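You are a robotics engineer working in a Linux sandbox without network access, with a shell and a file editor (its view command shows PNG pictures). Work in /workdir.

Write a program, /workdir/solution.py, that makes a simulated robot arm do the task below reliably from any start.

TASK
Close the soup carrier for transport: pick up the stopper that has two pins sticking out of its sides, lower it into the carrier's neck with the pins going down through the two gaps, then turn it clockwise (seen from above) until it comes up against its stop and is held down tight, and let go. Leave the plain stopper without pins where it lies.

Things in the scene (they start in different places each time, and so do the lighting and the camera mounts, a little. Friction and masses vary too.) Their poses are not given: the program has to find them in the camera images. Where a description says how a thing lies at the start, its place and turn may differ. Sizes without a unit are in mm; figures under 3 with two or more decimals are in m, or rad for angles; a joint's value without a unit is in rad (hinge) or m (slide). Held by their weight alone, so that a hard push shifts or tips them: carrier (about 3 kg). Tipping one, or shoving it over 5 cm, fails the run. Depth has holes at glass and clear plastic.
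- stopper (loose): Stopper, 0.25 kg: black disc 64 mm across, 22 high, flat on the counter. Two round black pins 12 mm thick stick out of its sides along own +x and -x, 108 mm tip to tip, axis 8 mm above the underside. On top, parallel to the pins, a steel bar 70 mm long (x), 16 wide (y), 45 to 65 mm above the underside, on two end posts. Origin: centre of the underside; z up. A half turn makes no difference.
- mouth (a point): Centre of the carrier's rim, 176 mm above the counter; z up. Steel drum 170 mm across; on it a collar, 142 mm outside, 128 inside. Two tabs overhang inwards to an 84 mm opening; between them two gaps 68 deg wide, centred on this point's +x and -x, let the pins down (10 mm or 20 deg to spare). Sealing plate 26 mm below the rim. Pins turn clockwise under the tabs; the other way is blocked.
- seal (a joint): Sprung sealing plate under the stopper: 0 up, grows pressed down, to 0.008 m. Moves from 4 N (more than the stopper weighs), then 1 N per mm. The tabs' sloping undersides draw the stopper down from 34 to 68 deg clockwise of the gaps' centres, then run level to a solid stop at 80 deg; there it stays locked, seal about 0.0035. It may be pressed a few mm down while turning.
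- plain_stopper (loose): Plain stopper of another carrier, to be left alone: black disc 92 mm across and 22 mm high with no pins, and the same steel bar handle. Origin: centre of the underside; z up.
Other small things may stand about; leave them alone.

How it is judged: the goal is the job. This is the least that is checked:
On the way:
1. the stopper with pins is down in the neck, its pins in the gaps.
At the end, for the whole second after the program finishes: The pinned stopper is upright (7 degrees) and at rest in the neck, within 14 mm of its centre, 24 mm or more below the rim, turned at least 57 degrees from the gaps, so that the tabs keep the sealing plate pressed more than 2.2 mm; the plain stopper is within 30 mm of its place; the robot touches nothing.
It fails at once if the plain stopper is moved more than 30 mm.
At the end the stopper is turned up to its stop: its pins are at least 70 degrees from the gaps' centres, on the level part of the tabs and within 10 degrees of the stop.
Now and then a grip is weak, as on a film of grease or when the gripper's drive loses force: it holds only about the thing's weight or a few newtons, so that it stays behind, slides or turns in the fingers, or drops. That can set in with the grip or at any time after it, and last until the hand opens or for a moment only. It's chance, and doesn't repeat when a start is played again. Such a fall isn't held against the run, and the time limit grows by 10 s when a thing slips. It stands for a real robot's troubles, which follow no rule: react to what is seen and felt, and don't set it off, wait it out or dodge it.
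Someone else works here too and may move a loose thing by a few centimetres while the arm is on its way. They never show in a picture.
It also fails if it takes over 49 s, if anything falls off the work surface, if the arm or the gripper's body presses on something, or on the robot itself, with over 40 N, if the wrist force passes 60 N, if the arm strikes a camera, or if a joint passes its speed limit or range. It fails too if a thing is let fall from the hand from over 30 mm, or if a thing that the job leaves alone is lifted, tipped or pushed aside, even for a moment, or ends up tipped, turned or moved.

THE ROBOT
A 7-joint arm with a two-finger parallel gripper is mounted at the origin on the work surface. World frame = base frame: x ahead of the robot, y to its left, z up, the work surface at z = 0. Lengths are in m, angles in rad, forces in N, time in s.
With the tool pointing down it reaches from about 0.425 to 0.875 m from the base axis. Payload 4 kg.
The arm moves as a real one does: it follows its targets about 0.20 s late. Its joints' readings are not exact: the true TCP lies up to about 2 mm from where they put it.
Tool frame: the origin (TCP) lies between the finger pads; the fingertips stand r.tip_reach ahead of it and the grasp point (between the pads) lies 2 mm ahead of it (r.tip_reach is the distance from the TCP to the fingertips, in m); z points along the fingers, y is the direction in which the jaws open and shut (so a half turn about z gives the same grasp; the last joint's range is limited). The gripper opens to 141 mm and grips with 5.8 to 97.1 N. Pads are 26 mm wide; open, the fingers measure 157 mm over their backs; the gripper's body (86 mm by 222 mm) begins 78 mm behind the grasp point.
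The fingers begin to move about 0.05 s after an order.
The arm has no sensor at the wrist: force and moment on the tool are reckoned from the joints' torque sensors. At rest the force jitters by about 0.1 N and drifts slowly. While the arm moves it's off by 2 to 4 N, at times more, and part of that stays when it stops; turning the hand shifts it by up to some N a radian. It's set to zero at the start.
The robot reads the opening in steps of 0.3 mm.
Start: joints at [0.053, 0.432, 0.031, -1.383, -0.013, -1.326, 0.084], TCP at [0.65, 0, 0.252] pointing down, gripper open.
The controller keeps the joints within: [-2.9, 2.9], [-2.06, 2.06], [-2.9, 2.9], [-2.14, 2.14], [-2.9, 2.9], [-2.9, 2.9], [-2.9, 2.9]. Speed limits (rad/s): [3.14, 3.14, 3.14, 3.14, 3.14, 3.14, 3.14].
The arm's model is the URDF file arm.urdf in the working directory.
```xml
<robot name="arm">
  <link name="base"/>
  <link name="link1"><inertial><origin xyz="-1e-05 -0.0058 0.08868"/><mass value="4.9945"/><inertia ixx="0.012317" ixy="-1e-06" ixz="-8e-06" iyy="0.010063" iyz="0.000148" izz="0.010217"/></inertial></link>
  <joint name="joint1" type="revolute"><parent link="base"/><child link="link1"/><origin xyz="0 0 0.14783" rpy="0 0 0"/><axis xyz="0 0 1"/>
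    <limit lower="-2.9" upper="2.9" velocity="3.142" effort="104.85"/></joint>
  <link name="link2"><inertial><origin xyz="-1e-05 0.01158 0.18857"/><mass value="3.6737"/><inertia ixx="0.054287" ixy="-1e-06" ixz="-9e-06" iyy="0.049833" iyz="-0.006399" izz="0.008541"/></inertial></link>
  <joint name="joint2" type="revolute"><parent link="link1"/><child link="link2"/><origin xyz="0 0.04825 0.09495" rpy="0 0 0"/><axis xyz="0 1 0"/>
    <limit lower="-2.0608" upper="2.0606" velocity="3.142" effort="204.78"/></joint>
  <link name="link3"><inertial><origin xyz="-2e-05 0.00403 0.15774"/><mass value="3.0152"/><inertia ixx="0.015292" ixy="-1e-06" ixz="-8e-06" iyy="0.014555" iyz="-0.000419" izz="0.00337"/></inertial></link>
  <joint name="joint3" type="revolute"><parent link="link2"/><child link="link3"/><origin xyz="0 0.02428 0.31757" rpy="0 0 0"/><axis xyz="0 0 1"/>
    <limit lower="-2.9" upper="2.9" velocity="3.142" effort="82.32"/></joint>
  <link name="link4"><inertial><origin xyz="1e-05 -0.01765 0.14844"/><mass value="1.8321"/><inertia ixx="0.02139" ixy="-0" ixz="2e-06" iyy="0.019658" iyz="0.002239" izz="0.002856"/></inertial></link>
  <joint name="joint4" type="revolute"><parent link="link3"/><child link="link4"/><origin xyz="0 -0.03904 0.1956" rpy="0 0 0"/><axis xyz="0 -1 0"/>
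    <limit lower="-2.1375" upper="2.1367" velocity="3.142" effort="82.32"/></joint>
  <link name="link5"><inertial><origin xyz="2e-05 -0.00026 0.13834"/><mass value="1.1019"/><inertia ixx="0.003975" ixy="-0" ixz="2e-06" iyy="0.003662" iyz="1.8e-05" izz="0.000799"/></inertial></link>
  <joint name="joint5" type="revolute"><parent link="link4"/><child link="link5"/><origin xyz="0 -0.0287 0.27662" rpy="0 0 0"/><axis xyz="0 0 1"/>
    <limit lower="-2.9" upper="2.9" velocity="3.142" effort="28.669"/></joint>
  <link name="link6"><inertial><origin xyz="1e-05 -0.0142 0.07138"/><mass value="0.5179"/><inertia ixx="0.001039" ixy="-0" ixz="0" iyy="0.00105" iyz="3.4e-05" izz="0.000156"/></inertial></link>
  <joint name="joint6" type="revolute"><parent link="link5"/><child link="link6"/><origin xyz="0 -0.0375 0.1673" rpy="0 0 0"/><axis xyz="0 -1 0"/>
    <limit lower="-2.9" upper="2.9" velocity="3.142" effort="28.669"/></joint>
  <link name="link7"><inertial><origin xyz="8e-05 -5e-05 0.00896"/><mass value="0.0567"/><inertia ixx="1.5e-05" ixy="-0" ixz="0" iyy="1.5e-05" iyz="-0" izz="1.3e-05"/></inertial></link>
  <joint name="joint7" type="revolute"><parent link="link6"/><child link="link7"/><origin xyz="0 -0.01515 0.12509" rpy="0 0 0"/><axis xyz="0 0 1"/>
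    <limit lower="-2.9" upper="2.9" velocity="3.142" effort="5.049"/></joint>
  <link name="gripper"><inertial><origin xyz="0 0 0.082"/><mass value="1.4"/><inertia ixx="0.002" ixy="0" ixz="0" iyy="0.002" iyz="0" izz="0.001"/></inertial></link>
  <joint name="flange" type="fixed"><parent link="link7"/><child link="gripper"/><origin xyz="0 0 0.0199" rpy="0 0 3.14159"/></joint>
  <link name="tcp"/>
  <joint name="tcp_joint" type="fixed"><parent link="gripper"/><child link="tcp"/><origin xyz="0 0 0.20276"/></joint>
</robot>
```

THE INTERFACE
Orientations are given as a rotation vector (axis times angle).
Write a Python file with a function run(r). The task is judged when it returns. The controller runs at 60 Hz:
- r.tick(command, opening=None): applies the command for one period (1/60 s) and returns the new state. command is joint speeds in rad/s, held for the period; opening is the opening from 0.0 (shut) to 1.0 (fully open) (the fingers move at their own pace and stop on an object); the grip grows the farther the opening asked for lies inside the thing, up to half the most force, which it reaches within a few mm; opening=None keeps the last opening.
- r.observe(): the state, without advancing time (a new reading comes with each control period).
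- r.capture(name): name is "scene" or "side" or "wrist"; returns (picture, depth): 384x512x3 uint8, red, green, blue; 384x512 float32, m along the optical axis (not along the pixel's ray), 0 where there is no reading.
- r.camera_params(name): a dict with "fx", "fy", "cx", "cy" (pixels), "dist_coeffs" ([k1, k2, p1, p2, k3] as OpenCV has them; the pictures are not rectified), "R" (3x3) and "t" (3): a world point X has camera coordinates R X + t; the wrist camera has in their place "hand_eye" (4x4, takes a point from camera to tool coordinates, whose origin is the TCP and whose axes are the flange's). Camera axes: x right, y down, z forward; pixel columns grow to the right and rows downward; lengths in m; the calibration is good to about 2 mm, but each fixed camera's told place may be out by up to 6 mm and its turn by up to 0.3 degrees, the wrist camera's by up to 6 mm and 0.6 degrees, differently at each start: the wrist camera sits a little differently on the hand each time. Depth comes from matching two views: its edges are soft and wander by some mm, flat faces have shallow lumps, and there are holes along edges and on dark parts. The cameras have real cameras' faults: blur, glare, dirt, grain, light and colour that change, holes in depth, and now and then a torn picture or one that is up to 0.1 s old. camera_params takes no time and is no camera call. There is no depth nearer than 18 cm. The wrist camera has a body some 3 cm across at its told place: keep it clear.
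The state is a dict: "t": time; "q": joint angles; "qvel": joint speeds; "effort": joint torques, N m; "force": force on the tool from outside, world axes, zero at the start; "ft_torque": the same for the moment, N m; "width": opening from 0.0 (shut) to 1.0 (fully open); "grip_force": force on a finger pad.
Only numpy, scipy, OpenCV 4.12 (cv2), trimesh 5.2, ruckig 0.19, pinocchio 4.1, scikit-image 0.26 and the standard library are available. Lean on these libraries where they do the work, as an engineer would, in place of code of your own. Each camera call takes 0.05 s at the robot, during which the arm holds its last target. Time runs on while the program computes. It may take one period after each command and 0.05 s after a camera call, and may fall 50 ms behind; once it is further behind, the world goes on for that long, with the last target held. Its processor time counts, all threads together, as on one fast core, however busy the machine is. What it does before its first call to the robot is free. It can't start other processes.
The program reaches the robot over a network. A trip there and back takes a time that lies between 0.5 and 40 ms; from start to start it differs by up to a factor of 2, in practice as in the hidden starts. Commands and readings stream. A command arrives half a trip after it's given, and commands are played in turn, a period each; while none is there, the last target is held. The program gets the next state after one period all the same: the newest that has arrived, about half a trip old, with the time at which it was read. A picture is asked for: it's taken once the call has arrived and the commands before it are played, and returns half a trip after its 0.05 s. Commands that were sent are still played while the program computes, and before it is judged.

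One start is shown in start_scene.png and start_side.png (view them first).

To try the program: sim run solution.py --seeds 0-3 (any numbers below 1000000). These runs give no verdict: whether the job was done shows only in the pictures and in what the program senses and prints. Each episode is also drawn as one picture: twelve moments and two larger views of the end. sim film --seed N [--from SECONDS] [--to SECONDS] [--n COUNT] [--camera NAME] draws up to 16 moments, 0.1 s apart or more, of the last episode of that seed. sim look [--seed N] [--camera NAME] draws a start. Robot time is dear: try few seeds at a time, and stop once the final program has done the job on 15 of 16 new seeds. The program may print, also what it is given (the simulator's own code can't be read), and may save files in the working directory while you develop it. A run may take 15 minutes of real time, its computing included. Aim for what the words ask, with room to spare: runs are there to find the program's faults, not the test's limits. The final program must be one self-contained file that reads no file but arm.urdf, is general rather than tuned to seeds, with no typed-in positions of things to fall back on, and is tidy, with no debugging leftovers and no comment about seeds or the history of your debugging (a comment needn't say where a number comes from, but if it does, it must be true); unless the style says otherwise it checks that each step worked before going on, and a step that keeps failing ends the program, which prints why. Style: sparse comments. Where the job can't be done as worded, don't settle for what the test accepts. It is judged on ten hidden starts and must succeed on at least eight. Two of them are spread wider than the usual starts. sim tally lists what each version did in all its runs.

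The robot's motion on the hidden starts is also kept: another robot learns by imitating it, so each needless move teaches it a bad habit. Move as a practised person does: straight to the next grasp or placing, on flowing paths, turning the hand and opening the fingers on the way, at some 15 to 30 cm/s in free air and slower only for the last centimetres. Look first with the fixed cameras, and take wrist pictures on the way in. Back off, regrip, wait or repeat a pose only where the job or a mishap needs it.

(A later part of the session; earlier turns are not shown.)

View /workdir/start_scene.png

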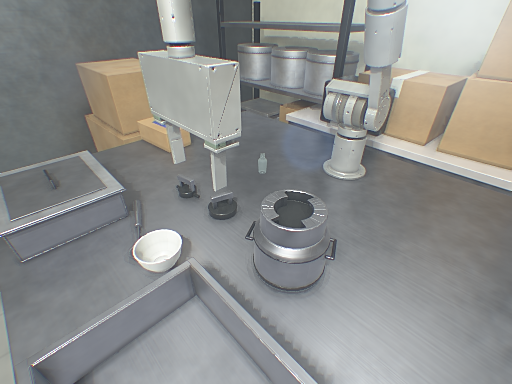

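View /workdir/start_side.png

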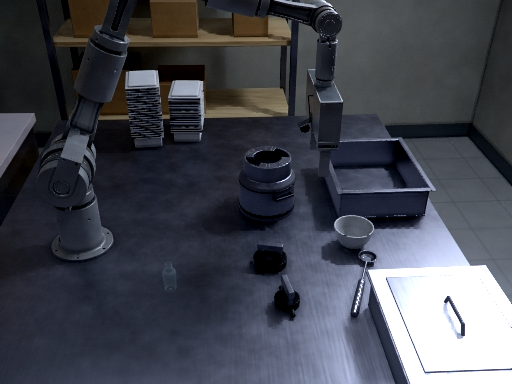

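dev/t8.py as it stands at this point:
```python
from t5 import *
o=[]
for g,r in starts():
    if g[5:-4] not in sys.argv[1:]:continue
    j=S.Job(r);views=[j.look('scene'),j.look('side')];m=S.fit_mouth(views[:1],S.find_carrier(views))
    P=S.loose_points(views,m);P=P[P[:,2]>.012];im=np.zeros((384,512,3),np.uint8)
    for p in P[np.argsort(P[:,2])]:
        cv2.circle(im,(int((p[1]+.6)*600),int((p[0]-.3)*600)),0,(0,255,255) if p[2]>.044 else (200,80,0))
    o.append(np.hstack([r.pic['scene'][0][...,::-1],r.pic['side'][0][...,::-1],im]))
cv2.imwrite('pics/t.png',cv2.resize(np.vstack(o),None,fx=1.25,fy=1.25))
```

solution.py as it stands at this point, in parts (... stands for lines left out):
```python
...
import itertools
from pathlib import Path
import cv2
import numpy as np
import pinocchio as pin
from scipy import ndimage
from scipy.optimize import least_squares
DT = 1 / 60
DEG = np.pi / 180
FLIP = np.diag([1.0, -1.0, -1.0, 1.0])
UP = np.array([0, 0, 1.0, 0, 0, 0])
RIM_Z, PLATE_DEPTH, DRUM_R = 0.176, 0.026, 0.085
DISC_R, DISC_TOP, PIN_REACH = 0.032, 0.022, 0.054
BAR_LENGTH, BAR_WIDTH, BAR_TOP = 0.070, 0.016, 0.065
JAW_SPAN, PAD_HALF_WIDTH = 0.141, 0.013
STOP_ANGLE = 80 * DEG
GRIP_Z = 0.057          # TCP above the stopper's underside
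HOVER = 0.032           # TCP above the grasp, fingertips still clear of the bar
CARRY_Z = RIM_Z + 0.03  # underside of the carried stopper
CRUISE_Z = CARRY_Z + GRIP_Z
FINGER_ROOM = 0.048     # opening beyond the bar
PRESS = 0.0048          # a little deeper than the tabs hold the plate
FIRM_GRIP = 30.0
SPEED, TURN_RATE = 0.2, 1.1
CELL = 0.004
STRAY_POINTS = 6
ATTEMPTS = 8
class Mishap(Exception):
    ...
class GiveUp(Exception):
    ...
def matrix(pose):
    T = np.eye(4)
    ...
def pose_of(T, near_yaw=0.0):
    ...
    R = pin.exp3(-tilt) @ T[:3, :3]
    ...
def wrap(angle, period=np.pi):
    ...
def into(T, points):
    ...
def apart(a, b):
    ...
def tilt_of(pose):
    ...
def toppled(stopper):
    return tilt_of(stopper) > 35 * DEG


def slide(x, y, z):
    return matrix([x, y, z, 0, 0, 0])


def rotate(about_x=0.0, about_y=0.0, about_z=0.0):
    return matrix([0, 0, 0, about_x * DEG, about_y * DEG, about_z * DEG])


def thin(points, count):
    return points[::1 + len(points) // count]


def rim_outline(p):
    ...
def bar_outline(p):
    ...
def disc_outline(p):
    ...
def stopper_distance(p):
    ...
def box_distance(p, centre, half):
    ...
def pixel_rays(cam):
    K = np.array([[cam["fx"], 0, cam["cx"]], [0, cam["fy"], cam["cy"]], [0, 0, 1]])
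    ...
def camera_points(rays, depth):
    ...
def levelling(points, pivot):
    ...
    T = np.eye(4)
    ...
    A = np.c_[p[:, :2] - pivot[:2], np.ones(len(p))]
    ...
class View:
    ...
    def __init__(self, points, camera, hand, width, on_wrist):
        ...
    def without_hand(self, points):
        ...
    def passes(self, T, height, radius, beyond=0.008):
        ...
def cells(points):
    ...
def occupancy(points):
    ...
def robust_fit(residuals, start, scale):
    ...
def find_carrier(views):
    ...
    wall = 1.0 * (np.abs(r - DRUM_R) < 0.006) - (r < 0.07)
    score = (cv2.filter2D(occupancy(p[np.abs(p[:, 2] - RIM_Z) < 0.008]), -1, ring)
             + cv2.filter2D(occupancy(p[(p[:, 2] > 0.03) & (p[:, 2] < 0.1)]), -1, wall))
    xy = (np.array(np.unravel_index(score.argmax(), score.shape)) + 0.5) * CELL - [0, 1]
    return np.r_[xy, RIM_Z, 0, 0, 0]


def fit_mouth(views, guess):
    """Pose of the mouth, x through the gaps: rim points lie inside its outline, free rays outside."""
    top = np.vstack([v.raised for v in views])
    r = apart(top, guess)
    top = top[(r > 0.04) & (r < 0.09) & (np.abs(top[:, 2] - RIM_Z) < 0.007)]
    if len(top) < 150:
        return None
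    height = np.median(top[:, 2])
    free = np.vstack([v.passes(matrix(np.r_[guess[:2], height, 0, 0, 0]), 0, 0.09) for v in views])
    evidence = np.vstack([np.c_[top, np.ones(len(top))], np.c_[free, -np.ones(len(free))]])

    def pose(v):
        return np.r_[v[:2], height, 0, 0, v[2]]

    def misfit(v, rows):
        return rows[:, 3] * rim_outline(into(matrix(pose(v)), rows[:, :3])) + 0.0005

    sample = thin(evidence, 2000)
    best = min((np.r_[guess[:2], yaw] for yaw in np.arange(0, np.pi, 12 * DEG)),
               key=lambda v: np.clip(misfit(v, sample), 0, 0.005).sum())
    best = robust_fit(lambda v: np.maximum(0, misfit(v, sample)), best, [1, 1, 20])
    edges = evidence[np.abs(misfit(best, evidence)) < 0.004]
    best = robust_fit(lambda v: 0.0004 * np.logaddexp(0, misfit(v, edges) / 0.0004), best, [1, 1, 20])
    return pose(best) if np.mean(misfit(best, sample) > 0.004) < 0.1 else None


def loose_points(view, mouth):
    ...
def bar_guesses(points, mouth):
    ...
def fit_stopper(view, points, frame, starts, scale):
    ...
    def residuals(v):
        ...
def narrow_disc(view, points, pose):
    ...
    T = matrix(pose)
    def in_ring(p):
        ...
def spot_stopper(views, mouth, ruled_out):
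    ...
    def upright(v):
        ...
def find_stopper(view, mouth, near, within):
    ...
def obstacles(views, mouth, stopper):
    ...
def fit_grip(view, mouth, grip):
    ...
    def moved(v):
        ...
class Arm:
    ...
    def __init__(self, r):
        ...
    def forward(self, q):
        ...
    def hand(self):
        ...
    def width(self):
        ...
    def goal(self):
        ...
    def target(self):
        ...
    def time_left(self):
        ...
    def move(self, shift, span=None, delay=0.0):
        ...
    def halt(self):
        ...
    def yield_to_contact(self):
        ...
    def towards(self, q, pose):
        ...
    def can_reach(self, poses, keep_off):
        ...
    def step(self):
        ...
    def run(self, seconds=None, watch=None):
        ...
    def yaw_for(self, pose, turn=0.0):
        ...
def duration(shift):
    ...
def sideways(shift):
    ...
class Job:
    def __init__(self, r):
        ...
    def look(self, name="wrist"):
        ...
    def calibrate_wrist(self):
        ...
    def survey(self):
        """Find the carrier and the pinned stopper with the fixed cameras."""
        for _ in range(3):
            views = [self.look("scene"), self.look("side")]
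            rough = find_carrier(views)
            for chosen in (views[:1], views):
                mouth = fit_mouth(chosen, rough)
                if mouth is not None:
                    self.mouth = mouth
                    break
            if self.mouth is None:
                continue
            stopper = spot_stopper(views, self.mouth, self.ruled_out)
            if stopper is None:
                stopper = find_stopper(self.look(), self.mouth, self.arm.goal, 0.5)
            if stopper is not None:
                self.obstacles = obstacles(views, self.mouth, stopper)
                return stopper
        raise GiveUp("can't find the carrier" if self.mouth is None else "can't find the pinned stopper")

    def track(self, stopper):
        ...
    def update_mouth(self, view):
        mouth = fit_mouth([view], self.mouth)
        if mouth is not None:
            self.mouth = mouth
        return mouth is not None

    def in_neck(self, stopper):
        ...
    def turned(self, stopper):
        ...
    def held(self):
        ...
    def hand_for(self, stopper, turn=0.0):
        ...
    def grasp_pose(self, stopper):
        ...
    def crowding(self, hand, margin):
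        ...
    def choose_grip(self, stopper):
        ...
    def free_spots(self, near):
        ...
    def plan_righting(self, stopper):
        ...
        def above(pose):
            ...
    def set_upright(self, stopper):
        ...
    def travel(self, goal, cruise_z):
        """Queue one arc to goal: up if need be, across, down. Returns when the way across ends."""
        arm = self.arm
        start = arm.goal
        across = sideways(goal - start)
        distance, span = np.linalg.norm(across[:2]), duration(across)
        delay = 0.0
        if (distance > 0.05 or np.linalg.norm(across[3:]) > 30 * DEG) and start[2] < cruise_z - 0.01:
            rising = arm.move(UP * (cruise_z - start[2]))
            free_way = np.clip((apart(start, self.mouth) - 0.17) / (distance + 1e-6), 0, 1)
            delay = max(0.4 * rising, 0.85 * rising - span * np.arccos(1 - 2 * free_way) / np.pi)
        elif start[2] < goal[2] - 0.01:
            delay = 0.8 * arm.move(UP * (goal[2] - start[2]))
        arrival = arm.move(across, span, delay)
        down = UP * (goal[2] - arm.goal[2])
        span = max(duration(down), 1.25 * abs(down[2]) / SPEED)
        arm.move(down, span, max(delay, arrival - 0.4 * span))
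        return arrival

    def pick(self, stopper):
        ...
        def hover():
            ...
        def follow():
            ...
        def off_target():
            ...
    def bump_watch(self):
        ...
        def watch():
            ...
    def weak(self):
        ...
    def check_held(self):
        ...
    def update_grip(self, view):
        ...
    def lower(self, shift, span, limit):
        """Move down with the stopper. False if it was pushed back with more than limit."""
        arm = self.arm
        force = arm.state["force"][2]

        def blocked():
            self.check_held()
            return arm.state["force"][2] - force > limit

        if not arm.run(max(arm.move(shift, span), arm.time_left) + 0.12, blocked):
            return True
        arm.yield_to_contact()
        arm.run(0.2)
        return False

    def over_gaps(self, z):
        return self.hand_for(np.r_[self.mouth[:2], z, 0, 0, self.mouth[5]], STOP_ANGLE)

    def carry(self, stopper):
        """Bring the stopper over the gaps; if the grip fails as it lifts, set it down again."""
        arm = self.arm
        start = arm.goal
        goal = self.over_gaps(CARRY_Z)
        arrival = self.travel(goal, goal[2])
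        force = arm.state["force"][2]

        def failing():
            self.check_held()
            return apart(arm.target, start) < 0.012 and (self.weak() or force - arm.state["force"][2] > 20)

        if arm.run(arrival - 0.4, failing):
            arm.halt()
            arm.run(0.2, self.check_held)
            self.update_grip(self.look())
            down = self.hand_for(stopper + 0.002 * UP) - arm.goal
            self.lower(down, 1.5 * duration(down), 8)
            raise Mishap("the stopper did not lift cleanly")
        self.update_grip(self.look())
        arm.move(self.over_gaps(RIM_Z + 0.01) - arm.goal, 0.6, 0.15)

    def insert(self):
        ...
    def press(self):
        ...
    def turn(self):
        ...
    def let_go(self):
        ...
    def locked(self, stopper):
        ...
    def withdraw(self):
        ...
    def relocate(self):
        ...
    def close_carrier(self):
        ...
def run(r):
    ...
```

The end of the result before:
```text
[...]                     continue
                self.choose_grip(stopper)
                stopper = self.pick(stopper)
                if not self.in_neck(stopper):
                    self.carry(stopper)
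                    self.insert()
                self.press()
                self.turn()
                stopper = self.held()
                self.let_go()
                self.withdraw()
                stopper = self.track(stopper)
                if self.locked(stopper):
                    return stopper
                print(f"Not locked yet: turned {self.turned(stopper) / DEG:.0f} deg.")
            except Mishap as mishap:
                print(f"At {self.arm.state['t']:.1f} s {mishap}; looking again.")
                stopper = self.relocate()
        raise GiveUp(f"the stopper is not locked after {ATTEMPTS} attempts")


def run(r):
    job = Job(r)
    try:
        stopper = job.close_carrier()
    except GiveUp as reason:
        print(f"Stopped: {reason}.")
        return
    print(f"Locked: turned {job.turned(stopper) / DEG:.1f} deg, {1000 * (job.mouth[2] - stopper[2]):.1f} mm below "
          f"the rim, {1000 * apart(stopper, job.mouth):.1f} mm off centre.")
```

```bash
cd /workdir; python - <<'E'
s=open('solution.py').read()
def rep(a,b):
    global s
    assert s.count(a)==1,(s.count(a),a);s=s.replace(a,b)
rep("""        start = arm.goal
        across = sideways""","""        start, cruise_z = arm.goal, max(cruise_z, goal[2])
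        across = sideways""")
rep("""            for chosen in (views[:1], views):
                mouth = fit_mouth(chosen, rough)
                if mouth is not None:
                    self.mouth = mouth
                    break
            if self.mouth is None:
""","""            fits = (fit_mouth(view, rough) for view in views)
            self.mouth = next((mouth for mouth in fits if mouth is not None), self.mouth)
            if self.mouth is None:
""")
rep("def fit_mouth(views, guess)","def fit_mouth(view, guess)")
rep("""    top = np.vstack([v.raised for v in views])
    r = apart(top, guess)
    top = top[(r > 0.04) & (r < 0.09) & (np.abs(top[:, 2] - RIM_Z) < 0.007)]
    if len(top) < 150:""","""    r = apart(view.raised, guess)
    top = view.raised[(r > 0.04) & (r < 0.09) & (np.abs(view.raised[:, 2] - RIM_Z) < 0.007)]
    if len(top) < 100:""")
rep("np.vstack([v.passes(matrix(np.r_[guess[:2], height, 0, 0, 0]), 0, 0.09) for v in views])","view.passes(slide(*guess[:2], 0), height, 0.09)")
rep("> 0.004) < 0.1 else None","> 0.004) < (0.1 if view.on_wrist else 0.2) else None")
rep("fit_mouth([view], self.mouth)","fit_mouth(view, self.mouth)")
rep('''        """Move down with the stopper. False if it was pushed back with more than limit."""''','''        """Move down with the stopper, stopping if it is pushed back with more than limit."""''')
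rep("""        if not arm.run(max(arm.move(shift, span), arm.time_left) + 0.12, blocked):
            return True
        arm.yield_to_contact()
        arm.run(0.2)
        return False
""","""        arm.move(shift, span)
        if arm.run(arm.time_left + 0.12, blocked):
            arm.yield_to_contact()
            arm.run(0.2)
""")
rep("""def rotate(about_x=0.0, about_y=0.0, about_z=0.0):
""","""def rotate(about_x=0.0, about_y=0.0, about_z=0.0):
    \"\"\"Angles in degrees.\"\"\"
""")
open('solution.py','w').write(s)
E
sim run solution.py --seeds 1000-1007 | grep -v drawn
```

```text
seed 1000: ran (12.12 s, 0.28 s of it while the program computed)
  peaks (forces smoothed over 0.04 s; joint_speed as a share of its limit): {'wrist_N': 7.71, 'joint_speed': 0.44}; upsets: ['stopper was moved 30 mm at 1.3 s']
  printed:
    Locked: turned 76.3 deg, 29.3 mm below the rim, 0.8 mm off centre.
seed 1001: ran (12.42 s, 0.17 s of it while the program computed)
  peaks (forces smoothed over 0.04 s; joint_speed as a share of its limit): {'wrist_N': 7.23, 'joint_speed': 0.46}; upsets: ['stopper was moved 31 mm at 2.3 s']
  printed:
    Locked: turned 77.5 deg, 29.3 mm below the rim, 1.1 mm off centre.
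seed 1002: ran (11.13 s, 0.29 s of it while the program computed)
  peaks (forces smoothed over 0.04 s; joint_speed as a share of its limit): {'wrist_N': 8.44, 'joint_speed': 0.44}
  printed:
    Locked: turned 76.8 deg, 29.3 mm below the rim, 1.0 mm off centre.
seed 1003: ran (11.42 s, 0.25 s of it while the program computed)
  peaks (forces smoothed over 0.04 s; joint_speed as a share of its limit): {'wrist_N': 6.95, 'joint_speed': 0.52}; upsets: ['stopper was moved 34 mm at 1.1 s']
  printed:
    Locked: turned 78.0 deg, 29.5 mm below the rim, 0.3 mm off centre.
seed 1004: ran (12.57 s, 0.26 s of it while the program computed)
  peaks (forces smoothed over 0.04 s; joint_speed as a share of its limit): {'wrist_N': 8.83, 'joint_speed': 0.47}; upsets: ['stopper was moved 32 mm at 1.2 s']
  printed:
    Locked: turned 76.9 deg, 29.4 mm below the rim, 1.1 mm off centre.
seed 1005: ran (11.64 s, 0.13 s of it while the program computed)
  peaks (forces smoothed over 0.04 s; joint_speed as a share of its limit): {'wrist_N': 8.67, 'joint_speed': 0.54}
  printed:
    Locked: turned 75.3 deg, 29.3 mm below the rim, 2.0 mm off centre.
seed 1006: ran (11.36 s, 0.18 s of it while the program computed)
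  peaks (forces smoothed over 0.04 s; joint_speed as a share of its limit): {'wrist_N': 7.12, 'joint_speed': 0.44}; upsets: ['stopper was moved 27 mm at 1.4 s']
  printed:
    Locked: turned 76.4 deg, 29.5 mm below the rim, 0.7 mm off centre.
seed 1007: ran (10.68 s, 0.17 s of it while the program computed)
  peaks (forces smoothed over 0.04 s; joint_speed as a share of its limit): {'wrist_N': 6.84, 'joint_speed': 0.53}; upsets: ['stopper was moved 19 mm at 1.0 s']
  printed:
    Locked: turned 76.5 deg, 29.3 mm below the rim, 0.8 mm off centre.
8 run
```

```bash
cd /workdir; sim run solution.py --seeds 1008-1015 | grep -v drawn; sim tally | tail -20; python - <<'E'
import cv2,glob,numpy as np,os
o=[]
for k in range(1000,1016):
    im=cv2.imread(max(glob.glob(f'pics/film_*_{k}.png'),key=os.path.getmtime))
    w=im[675:1125,:600][90:330,200:440];s=cv2.resize(im[675:1125,600:][60:450,150:540],(240,240))
    x=np.hstack([w,s]);cv2.putText(x,str(k),(4,16),0,.6,(0,255,255));o.append(x)
cv2.imwrite('pics/t.png',np.vstack([np.hstack(o[i:i+4]) for i in range(0,16,4)]))
E
```

View /workdir/pics/t.png

```text
seed 1008: ran (11.1 s, 0.33 s of it while the program computed)
  peaks (forces smoothed over 0.04 s; joint_speed as a share of its limit): {'wrist_N': 7.27, 'joint_speed': 0.49}; upsets: ['stopper was moved 19 mm at 1.0 s']
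  printed:
    Locked: turned 77.4 deg, 29.4 mm below the rim, 0.7 mm off centre.
seed 1009: ran (11.24 s, 0.18 s of it while the program computed)
  peaks (forces smoothed over 0.04 s; joint_speed as a share of its limit): {'wrist_N': 7.15, 'joint_speed': 0.46}; upsets: ['stopper was moved 32 mm at 1.2 s']
  printed:
    Locked: turned 76.9 deg, 29.4 mm below the rim, 0.8 mm off centre.
seed 1010: ran (10.23 s, 0.17 s of it while the program computed)
  peaks (forces smoothed over 0.04 s; joint_speed as a share of its limit): {'wrist_N': 6.43, 'joint_speed': 0.42}
  printed:
    Locked: turned 76.7 deg, 29.4 mm below the rim, 0.3 mm off centre.
seed 1011: ran (11.12 s, 0.26 s of it while the program computed)
  peaks (forces smoothed over 0.04 s; joint_speed as a share of its limit): {'wrist_N': 7.61, 'joint_speed': 0.45}; upsets: ['stopper was moved 32 mm at 1.5 s']
  printed:
    Locked: turned 76.2 deg, 29.3 mm below the rim, 0.7 mm off centre.
seed 1012: ran (11.0 s, 0.17 s of it while the program computed)
  peaks (forces smoothed over 0.04 s; joint_speed as a share of its limit): {'wrist_N': 7.63, 'joint_speed': 0.43}
  printed:
    Locked: turned 77.6 deg, 29.5 mm below the rim, 0.1 mm off centre.
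seed 1013: ran (12.28 s, 0.24 s of it while the program computed)
  peaks (forces smoothed over 0.04 s; joint_speed as a share of its limit): {'wrist_N': 7.35, 'joint_speed': 0.5}; upsets: ['stopper was moved 30 mm at 1.8 s']
  printed:
    Locked: turned 75.7 deg, 29.3 mm below the rim, 0.9 mm off centre.
seed 1014: ran (11.51 s, 0.23 s of it while the program computed)
  peaks (forces smoothed over 0.04 s; joint_speed as a share of its limit): {'wrist_N': 8.35, 'joint_speed': 0.45}
  printed:
    Locked: turned 76.0 deg, 29.4 mm below the rim, 0.9 mm off centre.
seed 1015: ran (12.37 s, 0.13 s of it while the program computed)
  peaks (forces smoothed over 0.04 s; joint_speed as a share of its limit): {'wrist_N': 6.64, 'joint_speed': 0.42}; upsets: ['stopper was moved 29 mm at 1.9 s']
  printed:
    Locked: turned 77.5 deg, 29.5 mm below the rim, 0.5 mm off centre.
8 run
versions 1-7: 50 runs
version 8, dev/logged.py: 4 runs, on seeds 100,104,112,122; peak wrist force 9 N, highest fall 1 mm, largest shift of a thing to be left alone 0 mm
version 9, dev/injected.py: 1 runs, on seeds 15; peak wrist force 8 N, highest fall 23 mm, largest shift of a thing to be left alone 0 mm
version 10, dev/injected.py: 1 runs, on seeds 16; peak wrist force 5 N, highest fall 12 mm, largest shift of a thing to be left alone 0 mm
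version 11, dev/injected.py: 1 runs, on seeds 17; peak wrist force 7 N, highest fall 123 mm, largest shift of a thing to be left alone 0 mm
version 12, dev/injected.py: 1 runs, on seeds 18; peak wrist force 7 N, highest fall 14 mm, largest shift of a thing to be left alone 0 mm
version 13, dev/injected.py: 1 runs, on seeds 19; peak wrist force 32 N, highest fall 0 mm, largest shift of a thing to be left alone 0 mm
version 14, dev/injected.py: 1 runs, on seeds 17; peak wrist force 9 N, highest fall 123 mm, largest shift of a thing to be left alone 0 mm
version 15, dev/injected.py: 1 runs, on seeds 16; peak wrist force 7 N, highest fall 19 mm, largest shift of a thing to be left alone 0 mm
version 16, dev/injected.py: 1 runs, on seeds 20; peak wrist force 5 N, highest fall 158 mm, largest shift of a thing to be left alone 0 mm
version 17, dev/injected.py: 1 runs, on seeds 20; peak wrist force 5 N, highest fall 144 mm, largest shift of a thing to be left alone 0 mm
version 18, dev/injected.py: 1 runs, on seeds 21; peak wrist force 7 N, highest fall 80 mm, largest shift of a thing to be left alone 0 mm
version 19, solution.py as it stands: 16 runs, on seeds 1000-1015; peak wrist force 9 N, highest fall 0 mm, largest shift of a thing to be left alone 0 mm
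```

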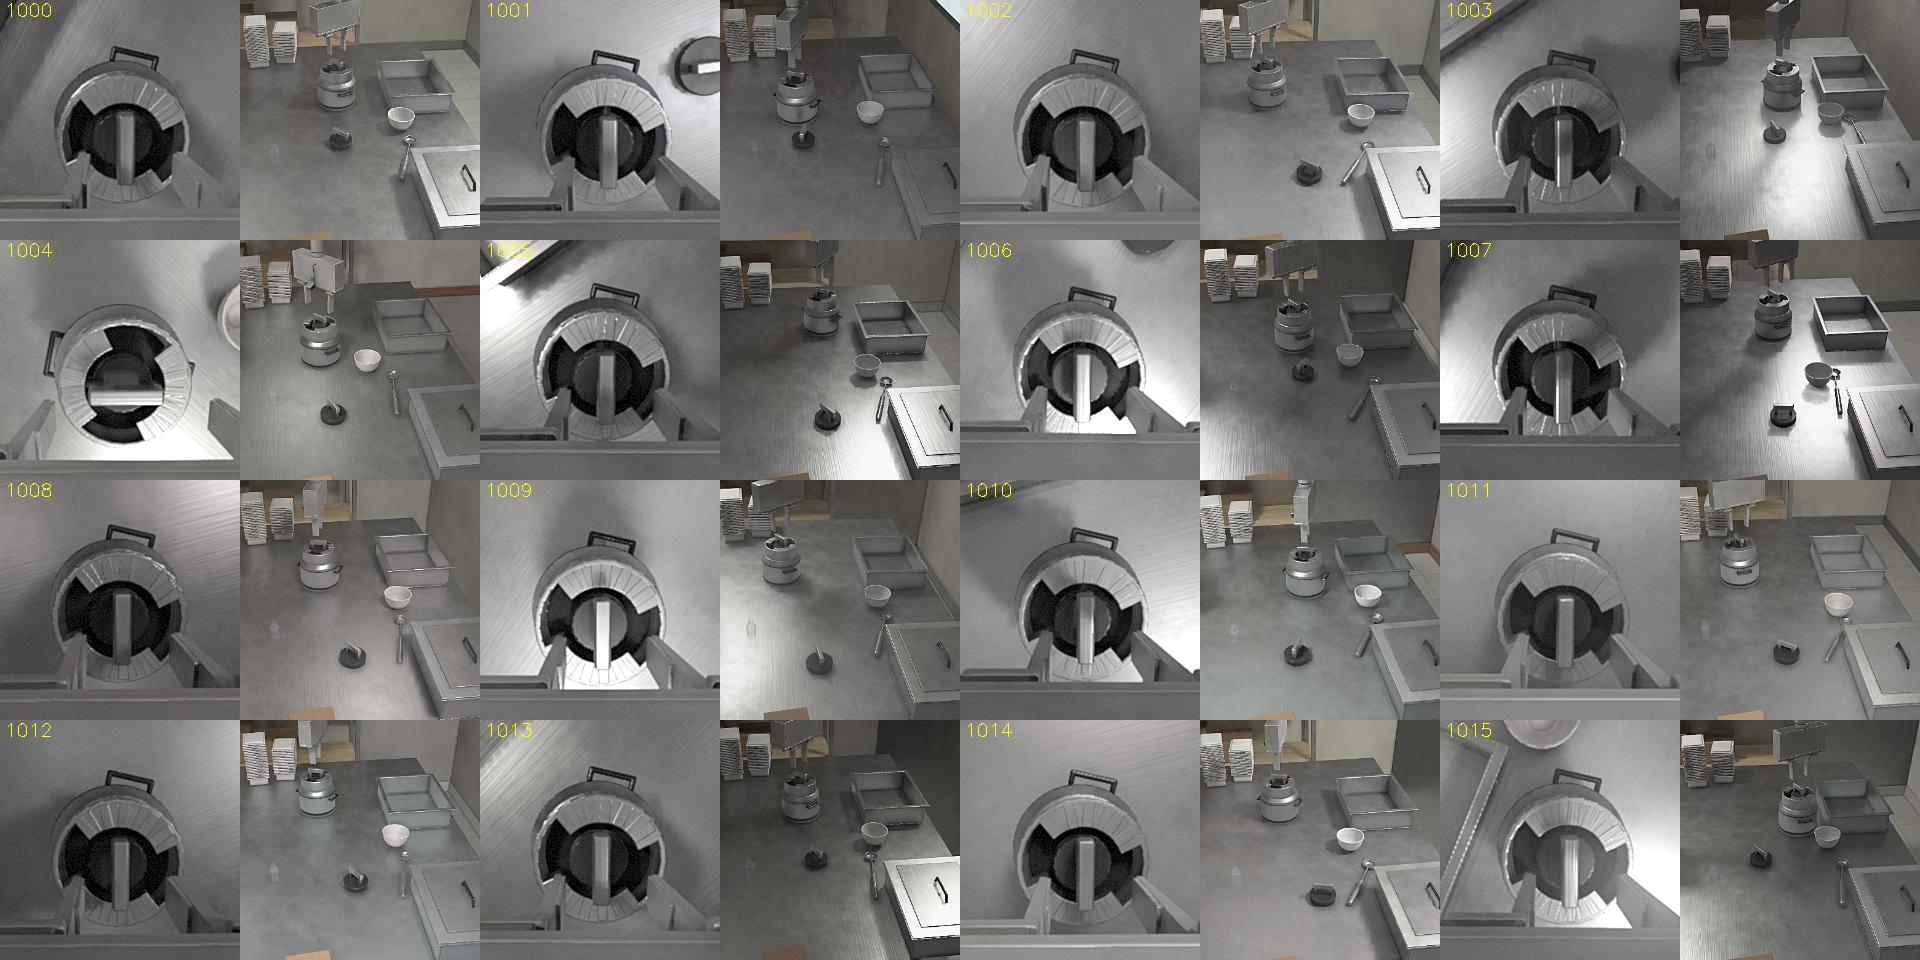

